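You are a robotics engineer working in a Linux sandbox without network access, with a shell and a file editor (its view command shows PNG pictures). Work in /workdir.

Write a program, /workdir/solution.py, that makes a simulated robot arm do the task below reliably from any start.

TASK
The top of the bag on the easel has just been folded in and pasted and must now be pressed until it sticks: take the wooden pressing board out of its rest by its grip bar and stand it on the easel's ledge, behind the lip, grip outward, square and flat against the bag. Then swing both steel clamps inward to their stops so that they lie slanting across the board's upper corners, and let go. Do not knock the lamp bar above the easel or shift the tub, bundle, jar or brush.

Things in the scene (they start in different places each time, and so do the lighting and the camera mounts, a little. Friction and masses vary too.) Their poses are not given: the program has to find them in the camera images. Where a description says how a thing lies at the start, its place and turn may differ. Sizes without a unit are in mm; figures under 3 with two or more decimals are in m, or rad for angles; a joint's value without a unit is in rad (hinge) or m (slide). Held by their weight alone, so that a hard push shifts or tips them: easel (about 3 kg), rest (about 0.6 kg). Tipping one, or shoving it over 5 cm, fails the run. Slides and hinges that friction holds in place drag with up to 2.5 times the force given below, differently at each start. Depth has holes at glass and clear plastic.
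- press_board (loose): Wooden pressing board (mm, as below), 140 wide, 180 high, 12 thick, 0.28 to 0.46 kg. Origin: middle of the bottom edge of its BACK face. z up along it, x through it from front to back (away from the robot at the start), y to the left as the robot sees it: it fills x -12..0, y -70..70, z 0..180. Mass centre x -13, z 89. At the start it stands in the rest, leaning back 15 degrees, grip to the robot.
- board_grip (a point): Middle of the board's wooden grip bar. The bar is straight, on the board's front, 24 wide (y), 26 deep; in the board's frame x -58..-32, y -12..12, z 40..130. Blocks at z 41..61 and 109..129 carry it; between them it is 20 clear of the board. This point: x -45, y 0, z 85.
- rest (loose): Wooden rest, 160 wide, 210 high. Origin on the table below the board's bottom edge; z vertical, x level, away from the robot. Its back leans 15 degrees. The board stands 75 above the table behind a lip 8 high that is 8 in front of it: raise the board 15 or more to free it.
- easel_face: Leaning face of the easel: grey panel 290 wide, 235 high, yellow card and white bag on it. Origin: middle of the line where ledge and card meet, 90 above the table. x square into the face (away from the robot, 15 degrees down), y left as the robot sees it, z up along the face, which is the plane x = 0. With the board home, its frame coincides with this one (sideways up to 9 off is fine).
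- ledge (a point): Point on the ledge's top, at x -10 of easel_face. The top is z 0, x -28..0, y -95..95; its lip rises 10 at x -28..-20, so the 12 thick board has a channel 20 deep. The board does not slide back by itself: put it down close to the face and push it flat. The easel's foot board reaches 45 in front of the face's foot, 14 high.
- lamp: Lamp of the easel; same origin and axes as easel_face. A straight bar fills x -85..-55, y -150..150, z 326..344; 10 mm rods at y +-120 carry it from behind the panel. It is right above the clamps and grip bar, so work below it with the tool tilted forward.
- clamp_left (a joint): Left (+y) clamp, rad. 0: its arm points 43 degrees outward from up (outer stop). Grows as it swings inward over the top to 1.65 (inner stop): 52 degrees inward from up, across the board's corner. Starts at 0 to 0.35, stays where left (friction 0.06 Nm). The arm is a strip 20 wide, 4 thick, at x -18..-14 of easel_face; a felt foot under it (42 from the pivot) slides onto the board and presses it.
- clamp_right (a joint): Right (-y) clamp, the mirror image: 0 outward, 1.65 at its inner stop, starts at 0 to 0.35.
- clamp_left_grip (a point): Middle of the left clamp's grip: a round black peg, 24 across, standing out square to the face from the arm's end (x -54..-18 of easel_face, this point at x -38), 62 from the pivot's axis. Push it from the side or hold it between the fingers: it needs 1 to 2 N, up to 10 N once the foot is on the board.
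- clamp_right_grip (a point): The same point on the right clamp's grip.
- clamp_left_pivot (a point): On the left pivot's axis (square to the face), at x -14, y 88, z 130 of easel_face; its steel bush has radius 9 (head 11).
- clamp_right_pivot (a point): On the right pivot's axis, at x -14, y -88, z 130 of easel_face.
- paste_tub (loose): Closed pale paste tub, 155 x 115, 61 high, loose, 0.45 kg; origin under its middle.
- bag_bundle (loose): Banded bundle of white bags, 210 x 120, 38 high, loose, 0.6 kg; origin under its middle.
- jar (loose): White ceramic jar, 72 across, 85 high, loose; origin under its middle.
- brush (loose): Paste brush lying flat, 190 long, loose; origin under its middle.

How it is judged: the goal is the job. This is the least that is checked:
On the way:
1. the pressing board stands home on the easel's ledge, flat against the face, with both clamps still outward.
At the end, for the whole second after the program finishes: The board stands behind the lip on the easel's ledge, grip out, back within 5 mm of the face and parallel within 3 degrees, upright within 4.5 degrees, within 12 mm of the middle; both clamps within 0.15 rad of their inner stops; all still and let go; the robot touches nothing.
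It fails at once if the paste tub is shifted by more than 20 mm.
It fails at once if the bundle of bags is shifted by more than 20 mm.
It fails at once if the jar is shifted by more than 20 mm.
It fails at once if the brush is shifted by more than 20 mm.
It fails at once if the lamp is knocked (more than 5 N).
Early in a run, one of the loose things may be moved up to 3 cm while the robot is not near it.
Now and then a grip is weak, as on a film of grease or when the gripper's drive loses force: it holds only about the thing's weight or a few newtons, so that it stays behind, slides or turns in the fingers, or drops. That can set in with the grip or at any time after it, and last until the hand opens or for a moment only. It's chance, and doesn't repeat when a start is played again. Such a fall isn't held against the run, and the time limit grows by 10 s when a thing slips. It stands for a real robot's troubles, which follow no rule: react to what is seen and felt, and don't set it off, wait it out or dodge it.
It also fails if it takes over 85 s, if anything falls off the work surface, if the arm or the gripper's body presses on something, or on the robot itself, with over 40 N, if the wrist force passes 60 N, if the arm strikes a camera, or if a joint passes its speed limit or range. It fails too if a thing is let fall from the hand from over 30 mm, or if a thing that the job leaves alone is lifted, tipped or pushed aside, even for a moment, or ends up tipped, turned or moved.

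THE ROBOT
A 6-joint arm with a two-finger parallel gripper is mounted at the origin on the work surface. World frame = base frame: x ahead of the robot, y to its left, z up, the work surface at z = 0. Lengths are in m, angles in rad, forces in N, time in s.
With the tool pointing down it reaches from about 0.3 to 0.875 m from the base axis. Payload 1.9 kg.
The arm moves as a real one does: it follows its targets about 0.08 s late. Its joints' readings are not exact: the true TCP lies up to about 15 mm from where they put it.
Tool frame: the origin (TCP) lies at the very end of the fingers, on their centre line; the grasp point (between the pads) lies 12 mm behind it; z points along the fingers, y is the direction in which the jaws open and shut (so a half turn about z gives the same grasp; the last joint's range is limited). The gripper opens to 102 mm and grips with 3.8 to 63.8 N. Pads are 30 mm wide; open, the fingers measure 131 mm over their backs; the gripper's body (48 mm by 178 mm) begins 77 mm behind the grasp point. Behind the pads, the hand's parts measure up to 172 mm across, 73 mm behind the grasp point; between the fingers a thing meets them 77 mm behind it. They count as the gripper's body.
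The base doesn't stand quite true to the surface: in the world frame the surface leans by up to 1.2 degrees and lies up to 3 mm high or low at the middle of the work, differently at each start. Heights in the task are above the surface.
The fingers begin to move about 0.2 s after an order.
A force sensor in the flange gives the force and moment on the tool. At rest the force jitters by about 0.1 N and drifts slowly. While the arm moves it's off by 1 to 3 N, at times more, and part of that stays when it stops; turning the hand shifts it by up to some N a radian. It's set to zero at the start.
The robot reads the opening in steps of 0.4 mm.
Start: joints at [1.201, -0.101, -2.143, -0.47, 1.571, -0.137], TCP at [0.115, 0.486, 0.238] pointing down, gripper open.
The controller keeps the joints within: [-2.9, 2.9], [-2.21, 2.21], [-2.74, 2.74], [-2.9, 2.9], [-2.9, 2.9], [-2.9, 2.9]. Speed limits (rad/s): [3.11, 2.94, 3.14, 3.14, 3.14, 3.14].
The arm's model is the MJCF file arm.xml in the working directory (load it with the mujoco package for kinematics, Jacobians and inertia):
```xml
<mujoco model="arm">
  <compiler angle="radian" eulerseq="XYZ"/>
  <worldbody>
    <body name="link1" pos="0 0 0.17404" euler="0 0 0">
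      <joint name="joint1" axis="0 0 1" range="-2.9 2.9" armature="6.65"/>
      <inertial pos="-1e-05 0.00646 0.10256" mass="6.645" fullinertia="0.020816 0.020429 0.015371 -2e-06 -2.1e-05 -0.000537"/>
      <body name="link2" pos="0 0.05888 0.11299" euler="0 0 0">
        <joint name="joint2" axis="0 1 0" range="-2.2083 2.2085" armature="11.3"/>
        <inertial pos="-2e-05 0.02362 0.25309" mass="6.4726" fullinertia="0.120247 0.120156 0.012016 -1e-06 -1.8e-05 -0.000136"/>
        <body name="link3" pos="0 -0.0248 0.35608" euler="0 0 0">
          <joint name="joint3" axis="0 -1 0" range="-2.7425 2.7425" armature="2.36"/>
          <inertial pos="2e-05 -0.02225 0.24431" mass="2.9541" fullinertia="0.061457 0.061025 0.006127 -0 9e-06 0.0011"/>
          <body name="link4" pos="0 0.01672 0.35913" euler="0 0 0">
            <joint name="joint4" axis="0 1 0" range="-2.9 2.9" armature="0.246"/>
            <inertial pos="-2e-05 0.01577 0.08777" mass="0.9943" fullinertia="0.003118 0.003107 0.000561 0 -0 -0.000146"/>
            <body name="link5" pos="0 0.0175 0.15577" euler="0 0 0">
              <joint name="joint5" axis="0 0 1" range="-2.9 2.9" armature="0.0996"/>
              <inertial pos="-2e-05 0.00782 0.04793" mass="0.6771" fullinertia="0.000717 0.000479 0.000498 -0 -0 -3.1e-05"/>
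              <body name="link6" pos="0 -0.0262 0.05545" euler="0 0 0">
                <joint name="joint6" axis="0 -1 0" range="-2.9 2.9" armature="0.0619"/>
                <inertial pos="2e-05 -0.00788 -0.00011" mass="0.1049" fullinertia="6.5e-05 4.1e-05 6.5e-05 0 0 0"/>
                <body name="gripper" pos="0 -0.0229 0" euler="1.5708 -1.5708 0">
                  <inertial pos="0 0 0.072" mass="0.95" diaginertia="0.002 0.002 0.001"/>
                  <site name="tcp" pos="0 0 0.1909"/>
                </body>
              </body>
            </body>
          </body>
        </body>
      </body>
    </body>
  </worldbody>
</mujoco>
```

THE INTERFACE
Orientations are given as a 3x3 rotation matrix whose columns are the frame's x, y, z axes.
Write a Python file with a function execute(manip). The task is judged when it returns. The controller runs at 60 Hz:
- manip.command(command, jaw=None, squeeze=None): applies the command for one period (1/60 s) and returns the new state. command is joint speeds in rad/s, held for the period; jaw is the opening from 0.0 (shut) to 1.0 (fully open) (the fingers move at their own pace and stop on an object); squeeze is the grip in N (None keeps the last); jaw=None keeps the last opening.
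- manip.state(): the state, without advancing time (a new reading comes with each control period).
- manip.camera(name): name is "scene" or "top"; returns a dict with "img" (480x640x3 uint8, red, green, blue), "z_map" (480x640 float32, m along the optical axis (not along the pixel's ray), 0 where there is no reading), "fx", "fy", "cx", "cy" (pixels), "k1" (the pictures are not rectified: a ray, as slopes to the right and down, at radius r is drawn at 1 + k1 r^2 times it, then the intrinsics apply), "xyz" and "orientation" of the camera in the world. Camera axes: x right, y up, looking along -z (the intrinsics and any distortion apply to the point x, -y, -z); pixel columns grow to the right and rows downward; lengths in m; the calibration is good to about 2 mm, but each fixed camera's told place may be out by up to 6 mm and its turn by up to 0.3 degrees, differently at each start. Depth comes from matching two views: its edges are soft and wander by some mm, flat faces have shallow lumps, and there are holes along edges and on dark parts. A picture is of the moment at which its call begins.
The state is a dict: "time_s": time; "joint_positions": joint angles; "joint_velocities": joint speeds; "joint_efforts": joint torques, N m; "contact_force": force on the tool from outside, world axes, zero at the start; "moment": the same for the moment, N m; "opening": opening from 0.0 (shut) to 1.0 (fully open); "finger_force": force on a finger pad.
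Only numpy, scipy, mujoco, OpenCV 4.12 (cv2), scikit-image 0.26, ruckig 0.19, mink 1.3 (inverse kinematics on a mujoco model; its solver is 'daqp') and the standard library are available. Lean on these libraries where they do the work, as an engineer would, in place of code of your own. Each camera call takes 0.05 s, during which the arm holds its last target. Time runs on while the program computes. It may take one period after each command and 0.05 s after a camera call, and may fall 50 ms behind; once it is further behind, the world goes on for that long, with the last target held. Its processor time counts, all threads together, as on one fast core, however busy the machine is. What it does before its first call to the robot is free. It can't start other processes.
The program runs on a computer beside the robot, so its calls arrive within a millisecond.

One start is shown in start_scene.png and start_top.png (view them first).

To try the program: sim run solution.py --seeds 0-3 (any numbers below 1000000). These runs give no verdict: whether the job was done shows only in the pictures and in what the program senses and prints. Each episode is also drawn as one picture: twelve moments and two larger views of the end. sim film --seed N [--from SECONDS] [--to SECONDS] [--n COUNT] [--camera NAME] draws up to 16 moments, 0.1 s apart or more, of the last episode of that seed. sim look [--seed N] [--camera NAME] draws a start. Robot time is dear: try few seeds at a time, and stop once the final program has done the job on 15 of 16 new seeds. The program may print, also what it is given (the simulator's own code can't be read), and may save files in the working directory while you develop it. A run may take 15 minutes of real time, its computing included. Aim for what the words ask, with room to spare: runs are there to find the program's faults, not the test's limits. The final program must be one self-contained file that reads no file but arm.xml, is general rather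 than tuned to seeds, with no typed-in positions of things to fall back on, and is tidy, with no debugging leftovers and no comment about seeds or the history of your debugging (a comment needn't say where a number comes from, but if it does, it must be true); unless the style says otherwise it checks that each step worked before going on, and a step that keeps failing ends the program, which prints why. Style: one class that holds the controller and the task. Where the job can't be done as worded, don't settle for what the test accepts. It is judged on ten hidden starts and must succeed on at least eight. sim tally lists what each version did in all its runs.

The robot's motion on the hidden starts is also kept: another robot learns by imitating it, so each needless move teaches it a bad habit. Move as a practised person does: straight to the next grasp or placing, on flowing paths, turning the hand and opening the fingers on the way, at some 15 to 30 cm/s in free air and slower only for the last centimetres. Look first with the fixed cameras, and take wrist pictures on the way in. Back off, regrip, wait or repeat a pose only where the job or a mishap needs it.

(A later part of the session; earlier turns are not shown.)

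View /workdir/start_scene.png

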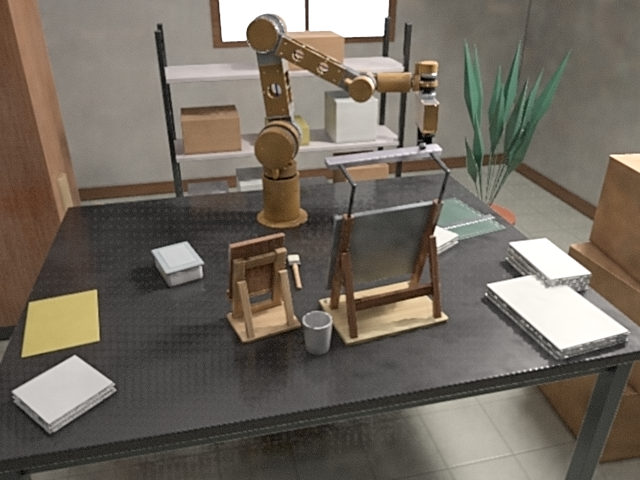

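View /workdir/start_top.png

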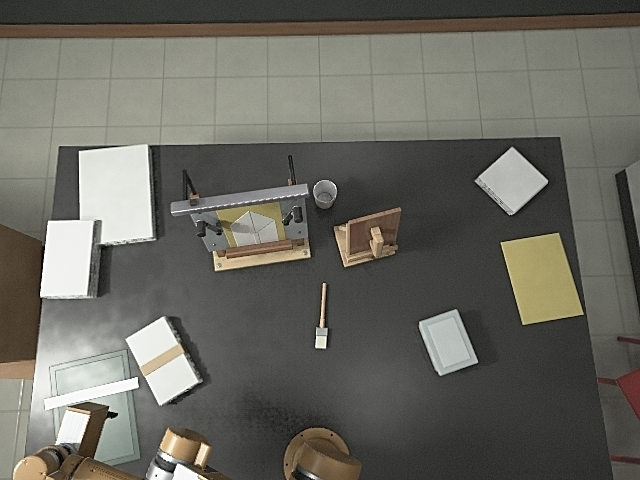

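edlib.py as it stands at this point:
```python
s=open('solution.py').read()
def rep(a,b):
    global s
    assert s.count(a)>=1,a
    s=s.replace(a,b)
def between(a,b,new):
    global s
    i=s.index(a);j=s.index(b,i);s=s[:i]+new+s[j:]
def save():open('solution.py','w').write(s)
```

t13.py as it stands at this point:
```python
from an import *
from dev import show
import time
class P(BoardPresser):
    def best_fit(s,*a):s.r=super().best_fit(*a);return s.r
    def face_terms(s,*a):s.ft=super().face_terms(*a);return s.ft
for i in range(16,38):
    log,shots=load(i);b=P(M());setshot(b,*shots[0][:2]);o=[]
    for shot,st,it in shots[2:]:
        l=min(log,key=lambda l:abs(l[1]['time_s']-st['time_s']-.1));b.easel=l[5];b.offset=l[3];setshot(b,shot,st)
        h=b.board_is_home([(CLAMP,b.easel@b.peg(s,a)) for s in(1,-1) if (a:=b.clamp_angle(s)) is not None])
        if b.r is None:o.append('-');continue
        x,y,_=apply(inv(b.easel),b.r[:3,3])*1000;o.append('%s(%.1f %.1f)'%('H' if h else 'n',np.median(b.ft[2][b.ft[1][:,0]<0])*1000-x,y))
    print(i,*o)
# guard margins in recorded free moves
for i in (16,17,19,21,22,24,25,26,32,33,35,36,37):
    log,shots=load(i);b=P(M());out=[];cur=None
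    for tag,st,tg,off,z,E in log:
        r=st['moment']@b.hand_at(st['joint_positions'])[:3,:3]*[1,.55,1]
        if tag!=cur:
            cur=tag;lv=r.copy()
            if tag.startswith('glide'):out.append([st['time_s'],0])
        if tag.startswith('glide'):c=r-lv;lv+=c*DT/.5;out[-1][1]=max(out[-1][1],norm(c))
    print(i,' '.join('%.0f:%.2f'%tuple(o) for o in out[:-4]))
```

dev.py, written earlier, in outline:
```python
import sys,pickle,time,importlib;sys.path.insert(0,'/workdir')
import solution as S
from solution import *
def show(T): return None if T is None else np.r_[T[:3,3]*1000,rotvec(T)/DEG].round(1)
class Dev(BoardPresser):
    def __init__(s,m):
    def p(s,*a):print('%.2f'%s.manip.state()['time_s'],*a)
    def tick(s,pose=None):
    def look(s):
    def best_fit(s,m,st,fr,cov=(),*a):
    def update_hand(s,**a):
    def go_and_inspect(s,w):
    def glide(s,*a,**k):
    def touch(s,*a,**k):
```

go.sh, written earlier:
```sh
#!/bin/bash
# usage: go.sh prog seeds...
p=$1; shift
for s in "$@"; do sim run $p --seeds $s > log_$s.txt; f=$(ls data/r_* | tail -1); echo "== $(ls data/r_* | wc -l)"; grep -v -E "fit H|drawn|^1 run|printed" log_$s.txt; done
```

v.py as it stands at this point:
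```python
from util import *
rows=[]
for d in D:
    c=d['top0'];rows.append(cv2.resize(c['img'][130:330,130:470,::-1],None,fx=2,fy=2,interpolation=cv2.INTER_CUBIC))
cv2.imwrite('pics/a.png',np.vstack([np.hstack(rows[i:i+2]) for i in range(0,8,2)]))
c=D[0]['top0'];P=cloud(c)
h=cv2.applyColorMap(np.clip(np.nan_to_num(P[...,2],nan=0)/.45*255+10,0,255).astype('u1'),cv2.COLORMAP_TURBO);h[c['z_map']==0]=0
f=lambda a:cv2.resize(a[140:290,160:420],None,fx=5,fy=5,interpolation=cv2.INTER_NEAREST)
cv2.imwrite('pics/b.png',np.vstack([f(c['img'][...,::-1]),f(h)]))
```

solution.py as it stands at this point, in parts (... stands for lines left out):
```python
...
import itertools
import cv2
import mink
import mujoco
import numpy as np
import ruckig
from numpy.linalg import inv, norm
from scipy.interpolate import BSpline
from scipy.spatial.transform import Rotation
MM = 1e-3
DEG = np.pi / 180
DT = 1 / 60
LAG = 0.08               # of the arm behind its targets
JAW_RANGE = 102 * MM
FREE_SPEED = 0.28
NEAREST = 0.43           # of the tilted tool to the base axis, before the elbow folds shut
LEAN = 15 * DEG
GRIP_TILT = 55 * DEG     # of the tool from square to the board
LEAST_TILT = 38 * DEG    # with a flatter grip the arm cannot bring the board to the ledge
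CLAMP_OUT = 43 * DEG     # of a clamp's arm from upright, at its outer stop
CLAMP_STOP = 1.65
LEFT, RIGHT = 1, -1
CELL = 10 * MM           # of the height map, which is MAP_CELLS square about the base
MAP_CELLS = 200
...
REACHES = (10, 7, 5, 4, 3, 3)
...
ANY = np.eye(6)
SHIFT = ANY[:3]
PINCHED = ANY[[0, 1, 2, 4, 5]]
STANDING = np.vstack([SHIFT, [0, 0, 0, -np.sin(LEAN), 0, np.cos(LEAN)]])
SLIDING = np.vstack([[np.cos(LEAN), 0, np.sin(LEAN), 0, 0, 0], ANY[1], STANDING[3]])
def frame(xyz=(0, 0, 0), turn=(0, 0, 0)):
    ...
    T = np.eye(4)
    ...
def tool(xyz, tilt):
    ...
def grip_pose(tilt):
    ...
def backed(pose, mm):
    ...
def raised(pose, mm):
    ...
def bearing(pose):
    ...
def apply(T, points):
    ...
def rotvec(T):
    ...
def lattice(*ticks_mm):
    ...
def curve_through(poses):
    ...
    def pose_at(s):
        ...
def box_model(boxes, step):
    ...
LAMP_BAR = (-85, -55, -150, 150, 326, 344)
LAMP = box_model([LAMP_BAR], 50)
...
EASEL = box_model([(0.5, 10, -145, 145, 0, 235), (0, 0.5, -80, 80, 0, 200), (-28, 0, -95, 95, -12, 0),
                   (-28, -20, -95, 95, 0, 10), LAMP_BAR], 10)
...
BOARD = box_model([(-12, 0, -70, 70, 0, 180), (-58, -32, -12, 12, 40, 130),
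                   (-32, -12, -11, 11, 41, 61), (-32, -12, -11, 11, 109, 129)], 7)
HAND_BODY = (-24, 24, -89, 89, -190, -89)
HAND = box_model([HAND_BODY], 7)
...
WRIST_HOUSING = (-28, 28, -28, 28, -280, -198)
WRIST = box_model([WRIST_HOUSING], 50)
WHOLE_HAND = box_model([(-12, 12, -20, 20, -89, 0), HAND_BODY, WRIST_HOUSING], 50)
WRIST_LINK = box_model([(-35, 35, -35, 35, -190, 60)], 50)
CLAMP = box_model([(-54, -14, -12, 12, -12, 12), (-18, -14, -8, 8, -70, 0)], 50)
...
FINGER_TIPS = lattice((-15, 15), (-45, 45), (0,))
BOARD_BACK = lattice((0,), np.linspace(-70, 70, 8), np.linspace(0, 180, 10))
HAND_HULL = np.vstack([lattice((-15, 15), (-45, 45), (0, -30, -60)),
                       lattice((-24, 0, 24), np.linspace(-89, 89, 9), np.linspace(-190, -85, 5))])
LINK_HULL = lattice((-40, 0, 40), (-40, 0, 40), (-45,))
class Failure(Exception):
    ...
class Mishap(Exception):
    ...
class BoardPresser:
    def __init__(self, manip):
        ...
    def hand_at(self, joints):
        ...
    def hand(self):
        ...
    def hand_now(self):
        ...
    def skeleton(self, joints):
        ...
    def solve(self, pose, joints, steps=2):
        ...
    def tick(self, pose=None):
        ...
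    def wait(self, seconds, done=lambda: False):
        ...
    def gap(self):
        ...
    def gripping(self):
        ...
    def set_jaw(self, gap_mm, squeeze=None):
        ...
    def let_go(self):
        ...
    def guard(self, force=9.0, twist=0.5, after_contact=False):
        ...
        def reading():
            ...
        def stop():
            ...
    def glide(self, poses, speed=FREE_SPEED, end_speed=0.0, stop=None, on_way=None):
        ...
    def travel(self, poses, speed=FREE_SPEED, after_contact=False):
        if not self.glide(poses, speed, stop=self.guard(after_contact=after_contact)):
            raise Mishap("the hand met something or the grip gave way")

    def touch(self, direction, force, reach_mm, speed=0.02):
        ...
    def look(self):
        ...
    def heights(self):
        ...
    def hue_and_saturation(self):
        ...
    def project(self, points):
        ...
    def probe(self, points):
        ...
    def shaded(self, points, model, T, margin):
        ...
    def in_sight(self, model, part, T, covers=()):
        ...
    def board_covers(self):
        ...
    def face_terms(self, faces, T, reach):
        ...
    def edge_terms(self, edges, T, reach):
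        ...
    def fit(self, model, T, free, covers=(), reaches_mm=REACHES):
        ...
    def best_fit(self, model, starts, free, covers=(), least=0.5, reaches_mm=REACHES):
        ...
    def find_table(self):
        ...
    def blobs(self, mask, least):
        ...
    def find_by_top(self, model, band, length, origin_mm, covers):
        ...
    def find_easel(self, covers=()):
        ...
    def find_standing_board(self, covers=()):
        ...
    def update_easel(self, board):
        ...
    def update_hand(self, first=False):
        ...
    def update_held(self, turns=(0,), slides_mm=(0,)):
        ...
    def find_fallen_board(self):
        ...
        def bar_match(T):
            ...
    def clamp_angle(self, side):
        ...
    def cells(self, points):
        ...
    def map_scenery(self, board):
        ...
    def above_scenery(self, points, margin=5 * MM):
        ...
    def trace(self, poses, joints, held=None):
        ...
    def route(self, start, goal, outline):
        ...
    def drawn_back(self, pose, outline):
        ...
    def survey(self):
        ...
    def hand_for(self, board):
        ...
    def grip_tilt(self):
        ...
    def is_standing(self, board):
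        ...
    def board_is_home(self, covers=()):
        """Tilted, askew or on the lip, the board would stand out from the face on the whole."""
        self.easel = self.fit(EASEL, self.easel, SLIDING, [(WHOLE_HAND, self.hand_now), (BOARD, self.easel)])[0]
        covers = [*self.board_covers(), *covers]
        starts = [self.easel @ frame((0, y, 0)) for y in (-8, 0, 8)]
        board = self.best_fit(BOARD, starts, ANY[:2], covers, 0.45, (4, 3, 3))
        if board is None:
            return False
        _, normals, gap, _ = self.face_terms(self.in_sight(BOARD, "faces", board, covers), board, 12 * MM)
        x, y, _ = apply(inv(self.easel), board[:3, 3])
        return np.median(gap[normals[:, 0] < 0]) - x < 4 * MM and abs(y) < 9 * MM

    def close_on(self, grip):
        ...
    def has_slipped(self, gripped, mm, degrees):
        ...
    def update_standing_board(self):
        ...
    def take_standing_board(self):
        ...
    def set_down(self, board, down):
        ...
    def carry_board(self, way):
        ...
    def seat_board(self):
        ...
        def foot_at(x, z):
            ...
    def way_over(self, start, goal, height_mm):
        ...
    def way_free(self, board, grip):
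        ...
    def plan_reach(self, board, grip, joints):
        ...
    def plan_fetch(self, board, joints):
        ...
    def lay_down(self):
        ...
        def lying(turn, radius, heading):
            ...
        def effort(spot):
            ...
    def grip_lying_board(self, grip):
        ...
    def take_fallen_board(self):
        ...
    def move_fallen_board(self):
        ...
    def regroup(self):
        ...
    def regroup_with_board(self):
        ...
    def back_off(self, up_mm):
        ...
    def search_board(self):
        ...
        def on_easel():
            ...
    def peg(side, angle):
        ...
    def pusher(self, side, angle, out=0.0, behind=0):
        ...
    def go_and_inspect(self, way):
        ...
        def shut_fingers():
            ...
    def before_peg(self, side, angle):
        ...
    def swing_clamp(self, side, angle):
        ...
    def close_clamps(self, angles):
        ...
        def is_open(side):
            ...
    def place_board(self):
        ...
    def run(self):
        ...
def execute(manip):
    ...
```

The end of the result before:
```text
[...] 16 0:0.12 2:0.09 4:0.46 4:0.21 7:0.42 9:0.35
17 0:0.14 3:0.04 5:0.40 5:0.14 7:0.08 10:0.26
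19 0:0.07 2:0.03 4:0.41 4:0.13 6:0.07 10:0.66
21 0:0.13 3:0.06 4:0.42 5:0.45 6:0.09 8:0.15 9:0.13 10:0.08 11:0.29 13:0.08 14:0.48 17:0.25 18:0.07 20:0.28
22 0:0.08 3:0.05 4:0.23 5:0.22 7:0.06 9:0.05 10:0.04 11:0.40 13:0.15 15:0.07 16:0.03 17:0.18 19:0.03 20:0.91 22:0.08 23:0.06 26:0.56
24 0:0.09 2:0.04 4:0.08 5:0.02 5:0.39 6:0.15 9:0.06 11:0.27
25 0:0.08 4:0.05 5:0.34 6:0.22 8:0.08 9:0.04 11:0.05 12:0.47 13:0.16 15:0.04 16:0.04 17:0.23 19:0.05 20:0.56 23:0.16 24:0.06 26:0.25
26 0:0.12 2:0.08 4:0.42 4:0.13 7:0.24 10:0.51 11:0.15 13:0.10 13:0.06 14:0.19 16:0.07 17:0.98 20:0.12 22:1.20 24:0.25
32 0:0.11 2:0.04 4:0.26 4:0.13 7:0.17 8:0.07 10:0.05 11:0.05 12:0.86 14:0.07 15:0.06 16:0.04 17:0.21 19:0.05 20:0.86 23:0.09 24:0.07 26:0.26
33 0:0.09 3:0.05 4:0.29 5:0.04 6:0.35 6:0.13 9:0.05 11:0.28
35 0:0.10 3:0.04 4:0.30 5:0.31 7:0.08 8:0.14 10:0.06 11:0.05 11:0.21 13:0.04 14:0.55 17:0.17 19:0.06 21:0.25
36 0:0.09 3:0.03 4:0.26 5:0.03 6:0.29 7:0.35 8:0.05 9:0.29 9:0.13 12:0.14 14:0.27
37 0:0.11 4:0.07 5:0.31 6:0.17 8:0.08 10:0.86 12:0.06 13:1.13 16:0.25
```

```bash
cd /workdir; python - <<'E'
from edlib import *
rep('''        return np.median(gap[normals[:, 0] < 0]) - x < 4 * MM and abs(y) < 9 * MM
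''','''        front = gap[normals[:, 0] < 0]
        return len(front) > 20 and abs(np.median(front) - x) < 4.5 * MM and abs(y) < 9 * MM
''')
rep('''        if not self.glide(poses, speed, stop=self.guard(after_contact=after_contact)):''','''        if not self.glide(poses, speed, stop=self.guard(9, 0.8 if after_contact else 0.5, after_contact)):''')
save()
E
sed -i 's/if tag.startswith(.glide.):c=r-lv;/if tag.startswith("glide") and st["time_s"]<out[-1][0]+.5:lv=r.copy()\n        if tag.startswith("glide"):c=r-lv;/' t13.py; OMP_NUM_THREADS=1 python t13.py | awk 'NR<=22{n+=gsub(/H\(-(9|1[0-9])/,"")} NR>22{print} END{print "empty easel accepted:",n}'
cat > inj2.py <<'E'
import sys;sys.path.insert(0,'/workdir')
import dev
from solution import *
class D(dev.Dev):
    n=0
    def board_is_home(s,*a):
        s.n+=1;r=super().board_is_home(*a);return r and s.n not in (2,3,4,5)
def execute(m):dev.execute(m,D)
E
./go.sh inj2.py 106 | grep -v clamps; echo '["drop",2.0,0.3]'>inj.json; ./go.sh inj.py 23 | grep -v -E "clamps|fit B [13] "; grep "fit E" log_106.txt
```

```text
16 0:0.12 2:0.07 4:0.06 4:0.21 7:0.43 9:0.35
17 0:0.14 3:0.04 5:0.03 5:0.14 7:0.06 10:0.26
19 0:0.07 2:0.02 4:0.01 4:0.12 6:0.07 10:0.25
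21 0:0.13 3:0.06 4:0.03 5:0.47 6:0.00 8:0.12 9:0.00 10:0.05 11:0.29 13:0.07 14:0.48 17:0.26 18:0.07 20:0.28
22 0:0.08 3:0.05 4:0.02 5:0.23 7:0.05 9:0.05 10:0.03 11:0.02 13:0.15 15:0.00 16:0.03 17:0.18 19:0.03 20:0.33 22:0.06 23:0.06 26:0.24
24 0:0.09 2:0.05 4:0.00 5:0.00 5:0.03 6:0.17 9:0.07 11:0.27
25 0:0.08 4:0.04 5:0.04 6:0.27 8:0.07 9:0.05 11:0.06 12:0.03 13:0.17 15:0.00 16:0.03 17:0.23 19:0.06 20:0.37 23:0.14 24:0.07 26:0.26
26 0:0.10 2:0.08 4:0.03 4:0.13 7:0.00 10:0.07 11:0.15 13:0.00 13:0.04 14:0.19 16:0.05 17:0.34 20:0.12 22:1.19 24:0.25
32 0:0.11 2:0.04 4:0.03 4:0.13 7:0.00 8:0.08 10:0.05 11:0.03 12:0.25 14:0.07 15:0.00 16:0.03 17:0.21 19:0.06 20:0.35 23:0.12 24:0.07 26:0.26
33 0:0.09 3:0.03 4:0.00 5:0.00 6:0.03 6:0.15 9:0.06 11:0.28
35 0:0.10 3:0.04 4:0.04 5:0.33 7:0.08 8:0.11 10:0.00 11:0.05 11:0.21 13:0.03 14:0.37 17:0.12 19:0.06 21:0.25
36 0:0.09 3:0.04 4:0.00 5:0.00 6:0.04 7:0.00 8:0.00 9:0.04 9:0.13 12:0.13 14:0.27
37 0:0.10 4:0.07 5:0.05 6:0.14 8:0.08 10:0.08 12:0.04 13:1.13 16:0.25
empty easel accepted: 0
== 39
seed 106: ran (35.01 s, 0.21 s of it while the program computed)
  peaks (forces smoothed over 0.04 s; joint_speed as a share of its limit): {'wrist_N': 18.54, 'joint_speed': 0.48}
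    0.05  fit B 1 [678.6 187.1  81.7   1.9  14.3  -8.5] from first [-0.7 -2.6 -0.5 -0.3  0.   1.1]
    2.72  fit B 1 [678.5 187.4  81.8   2.   14.3  -9.3] from first [-1.4 -3.8 -0.6 -0.5 -0.   1.8]
    4.78  fit B 2 [678.2 187.7 111.7   2.4  16.6  -9.1] from first [-6.8 -0.1 -3.5  0.   2.8  0.2]
    7.15  fit B 1 [ 599.3 -193.2  122.7    1.    16.7    0.5] from first [-4.8 -0.6 -6.7 -0.   2.4  1.4]
    8.67 touch True went 5.7 [-2.3 -0.5 -0.1] ff 59.9
    9.17 touch True went 4.0 [ 1.7 -1.7  0.6] ff 20.1
    9.22  fit B 3 [ 661.8 -193.2   90.3    0.8   14.2   -0.9] from first [-1.2  8.1  0.   0.  -0.   0. ]
    11.30  fit B 3 [ 662.5 -193.    90.2    0.8   14.2   -0.9] from first [-0.6  8.4  0.   0.  -0.   0. ]
    11.35  fit B 3 [ 662.6 -193.1   90.2    0.8   14.2   -1.1] from first [-0.7  8.4  0.   0.   0.  -0. ]
    11.40  fit B 3 [ 662.7 -193.    90.2    0.8   14.2   -0.9] from first [-0.6  8.6  0.  -0.   0.   0. ]
    Trying again: the board does not stand home on the ledge.
    14.07  fit B 0 None from first None
    14.12  fit B 4 [ 665.  -194.2   89.3    0.1   13.3   -0.3] from first [  1.3 -93.   94.6 -89.3  -0.7  -0.2]
    14.12  fit B 3 [ 663.  -193.2   89.     0.8   14.2   -0.9] from first [-0.3  8.1 -0.   0.   0.  -0. ]
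    16.28  fit B 0 None from first None
    16.28  fit B 1 [ 660.3 -191.3   88.3    1.8   15.2   -0. ] from first [-4.3  2.7 -2.   1.4  1.8  0.3]
    18.30  fit B 2 [ 668.9 -197.5  122.5    1.4   14.2   -1.3] from first [ 0.5 -2.5  3.2 -0.  -0.6 -1.2]
    18.88 glide False gap 23.7 ff 60.0
    Trying again: the hand met something or the grip gave way.
    19.51  fit B 18 [ 596.  -194.3  124.9    1.9   20.6    1.2] from first [-34.5  -0.1 -12.9   0.4  20.7   1.4]
    21.38  fit B 1 [ 603.4 -193.4  125.2    0.9   14.9   -0.7] from first [-0.9 -1.7 -1.1 -0.   0.6  0.1]
    22.96 touch True went 6.7 [-2.4 -0.6 -0.7] ff 60.1
    23.77 touch True went 7.2 [ 5.1 -1.7  0.8] ff 20.1
    23.82  fit B 3 [ 665.5 -193.    89.7    0.9   14.2   -1.1] from first [-0.6  7.9  0.   0.   0.   0. ]
    25.91  fit B 3 [ 665.6 -192.7   89.8    0.9   14.2   -1.4] from first [-1.   8.1 -0.   0.   0.   0. ]
    28.32 touch True went 5.4 [-32.6  61.  174. ] ff 3.2
    30.41  fit B 3 [ 666.5 -192.6   89.6    0.9   14.2   -1.3] from first [-0.3  8.   0.   0.  -0.  -0. ]
    32.81 touch True went 5.1 [-33.5 -61.5 174.4] ff 3.4
    33.62  fit B 3 [ 665.3 -193.7   89.9    0.8   14.2   -1.1] from first [-1.3  7.  -0.  -0.   0.   0. ]
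    33.62 DONE
    qmin [-0.8, -0.87, -2.37, -1.77, 1.34, -0.7] qmax [1.2, 0.6, -1.76, 0.18, 2.21, 0.38]
== 40
seed 23: ran (35.27 s, 0.48 s of it while the program computed)
  peaks (forces smoothed over 0.04 s; joint_speed as a share of its limit): {'wrist_N': 16.87, 'joint_speed': 0.67}
    4.42  fit B 2 [571.2 214.6 102.6  -0.8  17.3   0.7] from first [-7.3  0.3 -1.7  0.   3.  -0.9]
    6.02 glide False gap 26.9 ff 0.0
    Trying again: the hand met something or the grip gave way.
    8.20  fit B 0 None from first None
    8.25  fit B 6 [ 304.2 -156.2   -1.3   -8.1   89.     7.3] from first [  1.6   0.5 180.5 178.3   3.7  -1.5]
    14.63 touch True went 1.7 [-209.4  -87.5 -146.5] ff 59.9
    23.95 touch True went 3.1 [-1.9 -0.3  3.4] ff 59.9
    24.35 touch True went 3.0 [ 1.4 -0.7  4.4] ff 20.0
    28.82 touch True went 3.7 [-32.9  62.3 176.1] ff 3.6
    33.07 touch True went 5.1 [-33.4 -61.6 174.7] ff 3.6
    33.88 DONE
    qmin [-0.85, -0.88, -2.7, -1.94, 0.73, -1.57] qmax [1.2, 0.39, -2.14, 0.2, 2.1, 0.27]
    0.05  fit E 1 [ 638.2 -184.2   89.3    0.8   14.2   -0.9] from first [ 0.5  0.  -1.6 -0.  -0.   0.1]
    4.78  fit E 1 [ 663.  -193.5   89.8    0.8   14.2   -0.8] from first [ 1.4 -0.2 -1.2 -0.   0.   0. ]
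    7.15  fit E 1 [ 662.8 -193.5   90.     0.8   14.2   -1. ] from first [ 0.8 -0.2 -1.   0.  -0.  -0. ]
    14.12  fit E 1 [ 663.3 -193.3   88.9    0.8   14.2   -0.9] from first [ 0.8 -0.3 -2.2 -0.1 -0.   0.3]
    18.30  fit E 1 [ 663.8 -193.5   88.     0.8   14.2   -0.9] from first [ 1.4 -1.5 -2.9 -0.  -0.   0.1]
    19.51  fit E 1 [ 663.4 -193.7   88.5    0.8   14.2   -0.9] from first [ 1.6 -1.1 -2.4 -0.1 -0.   0.3]
    21.38  fit E 1 [ 663.1 -193.6   89.5    0.8   14.2   -1. ] from first [ 0.4 -0.4 -1.7 -0.   0.   0.1]
```

```bash
cd /workdir; awk 'length>120' solution.py; sim run solution.py --seeds 200-207 | grep -v -E "printed|drawn"; sim tally | tail -1
```

```text
seed 200: ran (21.53 s)
  peaks (forces smoothed over 0.04 s; joint_speed as a share of its limit): {'wrist_N': 15.43, 'joint_speed': 0.4}
    Done: the board is home and both clamps are at their stops.
seed 201: ran (20.35 s)
  peaks (forces smoothed over 0.04 s; joint_speed as a share of its limit): {'wrist_N': 11.6, 'joint_speed': 0.37}
    Done: the board is home and both clamps are at their stops.
seed 202: ran (21.17 s)
  peaks (forces smoothed over 0.04 s; joint_speed as a share of its limit): {'wrist_N': 20.01, 'joint_speed': 0.38}
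    Done: the board is home and both clamps are at their stops.
seed 203: ran (20.67 s)
  peaks (forces smoothed over 0.04 s; joint_speed as a share of its limit): {'wrist_N': 16.74, 'joint_speed': 0.42}
    Done: the board is home and both clamps are at their stops.
seed 204: ran (20.63 s)
  peaks (forces smoothed over 0.04 s; joint_speed as a share of its limit): {'wrist_N': 11.05, 'joint_speed': 0.37}
    Done: the board is home and both clamps are at their stops.
seed 205: ran (21.4 s)
  peaks (forces smoothed over 0.04 s; joint_speed as a share of its limit): {'wrist_N': 10.54, 'joint_speed': 0.39}
    Done: the board is home and both clamps are at their stops.
seed 206: ran (21.17 s)
  peaks (forces smoothed over 0.04 s; joint_speed as a share of its limit): {'wrist_N': 10.47, 'joint_speed': 0.37}
    Done: the board is home and both clamps are at their stops.
seed 207: ran (20.92 s)
  peaks (forces smoothed over 0.04 s; joint_speed as a share of its limit): {'wrist_N': 14.07, 'joint_speed': 0.36}
    Done: the board is home and both clamps are at their stops.
8 run
version 12, solution.py as it stands: 8 runs, on seeds 200-207; peak wrist force 20 N, highest fall 0 mm, largest shift of a thing to be left alone 1 mm
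```

```bash
cd /workdir; sim run solution.py --seeds 208-215 | grep -v -E "printed|drawn"; sim tally | tail -1; python - <<'E'
import cv2,glob,numpy as np
ims=[]
for s in range(200,216):
    im=cv2.imread(sorted(glob.glob('pics/film_*_%d.png'%s))[-1])[675:,:600]
    h=cv2.cvtColor(im,cv2.COLOR_BGR2HSV)
    c=cv2.resize(im[130:290,150:450],None,fx=1.6,fy=1.6,interpolation=cv2.INTER_CUBIC);cv2.putText(c,str(s),(5,20),0,.7,(0,255,255),2);ims.append(c)
cv2.imwrite('pics/a.png',np.vstack([np.hstack(ims[i:i+4]) for i in range(0,16,4)]))
E
```

View /workdir/pics/a.png

```text
seed 208: stopped at 19.07 s: the force at the wrist passed 60 N (19.07 s)
  peaks (forces smoothed over 0.04 s; joint_speed as a share of its limit): {'wrist_N': 61.17, 'joint_speed': 0.34}
    Trying again: the board does not stand home on the ledge.
seed 209: ran (20.08 s)
  peaks (forces smoothed over 0.04 s; joint_speed as a share of its limit): {'wrist_N': 10.84, 'joint_speed': 0.39}
    Done: the board is home and both clamps are at their stops.
seed 210: ran (19.52 s)
  peaks (forces smoothed over 0.04 s; joint_speed as a share of its limit): {'wrist_N': 16.83, 'joint_speed': 0.47}
    Done: the board is home and both clamps are at their stops.
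seed 211: ran (20.53 s)
  peaks (forces smoothed over 0.04 s; joint_speed as a share of its limit): {'wrist_N': 15.8, 'joint_speed': 0.47}
    Done: the board is home and both clamps are at their stops.
seed 212: ran (20.02 s)
  peaks (forces smoothed over 0.04 s; joint_speed as a share of its limit): {'wrist_N': 15.66, 'joint_speed': 0.47}
    Done: the board is home and both clamps are at their stops.
seed 213: ran (19.72 s)
  peaks (forces smoothed over 0.04 s; joint_speed as a share of its limit): {'wrist_N': 11.6, 'joint_speed': 0.41}
    Done: the board is home and both clamps are at their stops.
seed 214: ran (21.33 s)
  peaks (forces smoothed over 0.04 s; joint_speed as a share of its limit): {'wrist_N': 11.23, 'joint_speed': 0.47}
    Done: the board is home and both clamps are at their stops.
seed 215: ran (20.98 s)
  peaks (forces smoothed over 0.04 s; joint_speed as a share of its limit): {'wrist_N': 17.26, 'joint_speed': 0.35}
    Done: the board is home and both clamps are at their stops.
8 run
version 12, solution.py as it stands: 16 runs, on seeds 200-215; peak wrist force 61 N, highest fall 0 mm, largest shift of a thing to be left alone 1 mm
```

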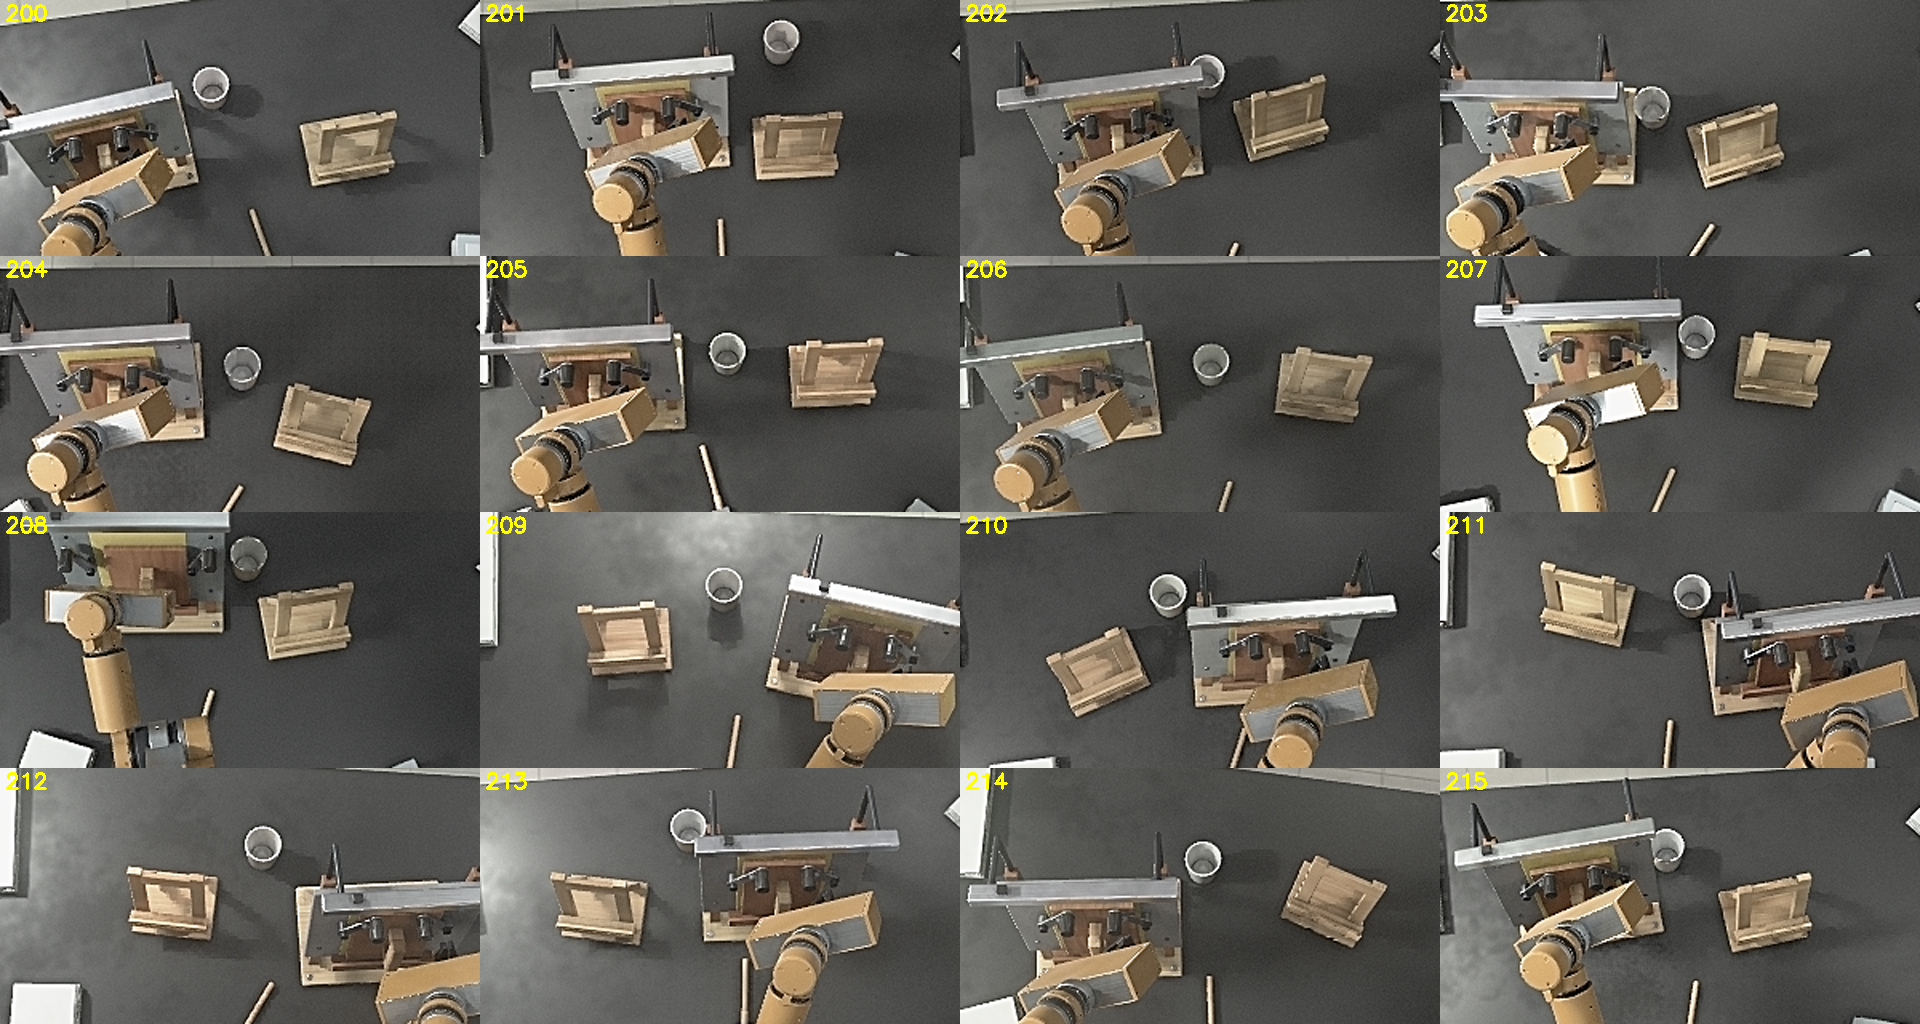

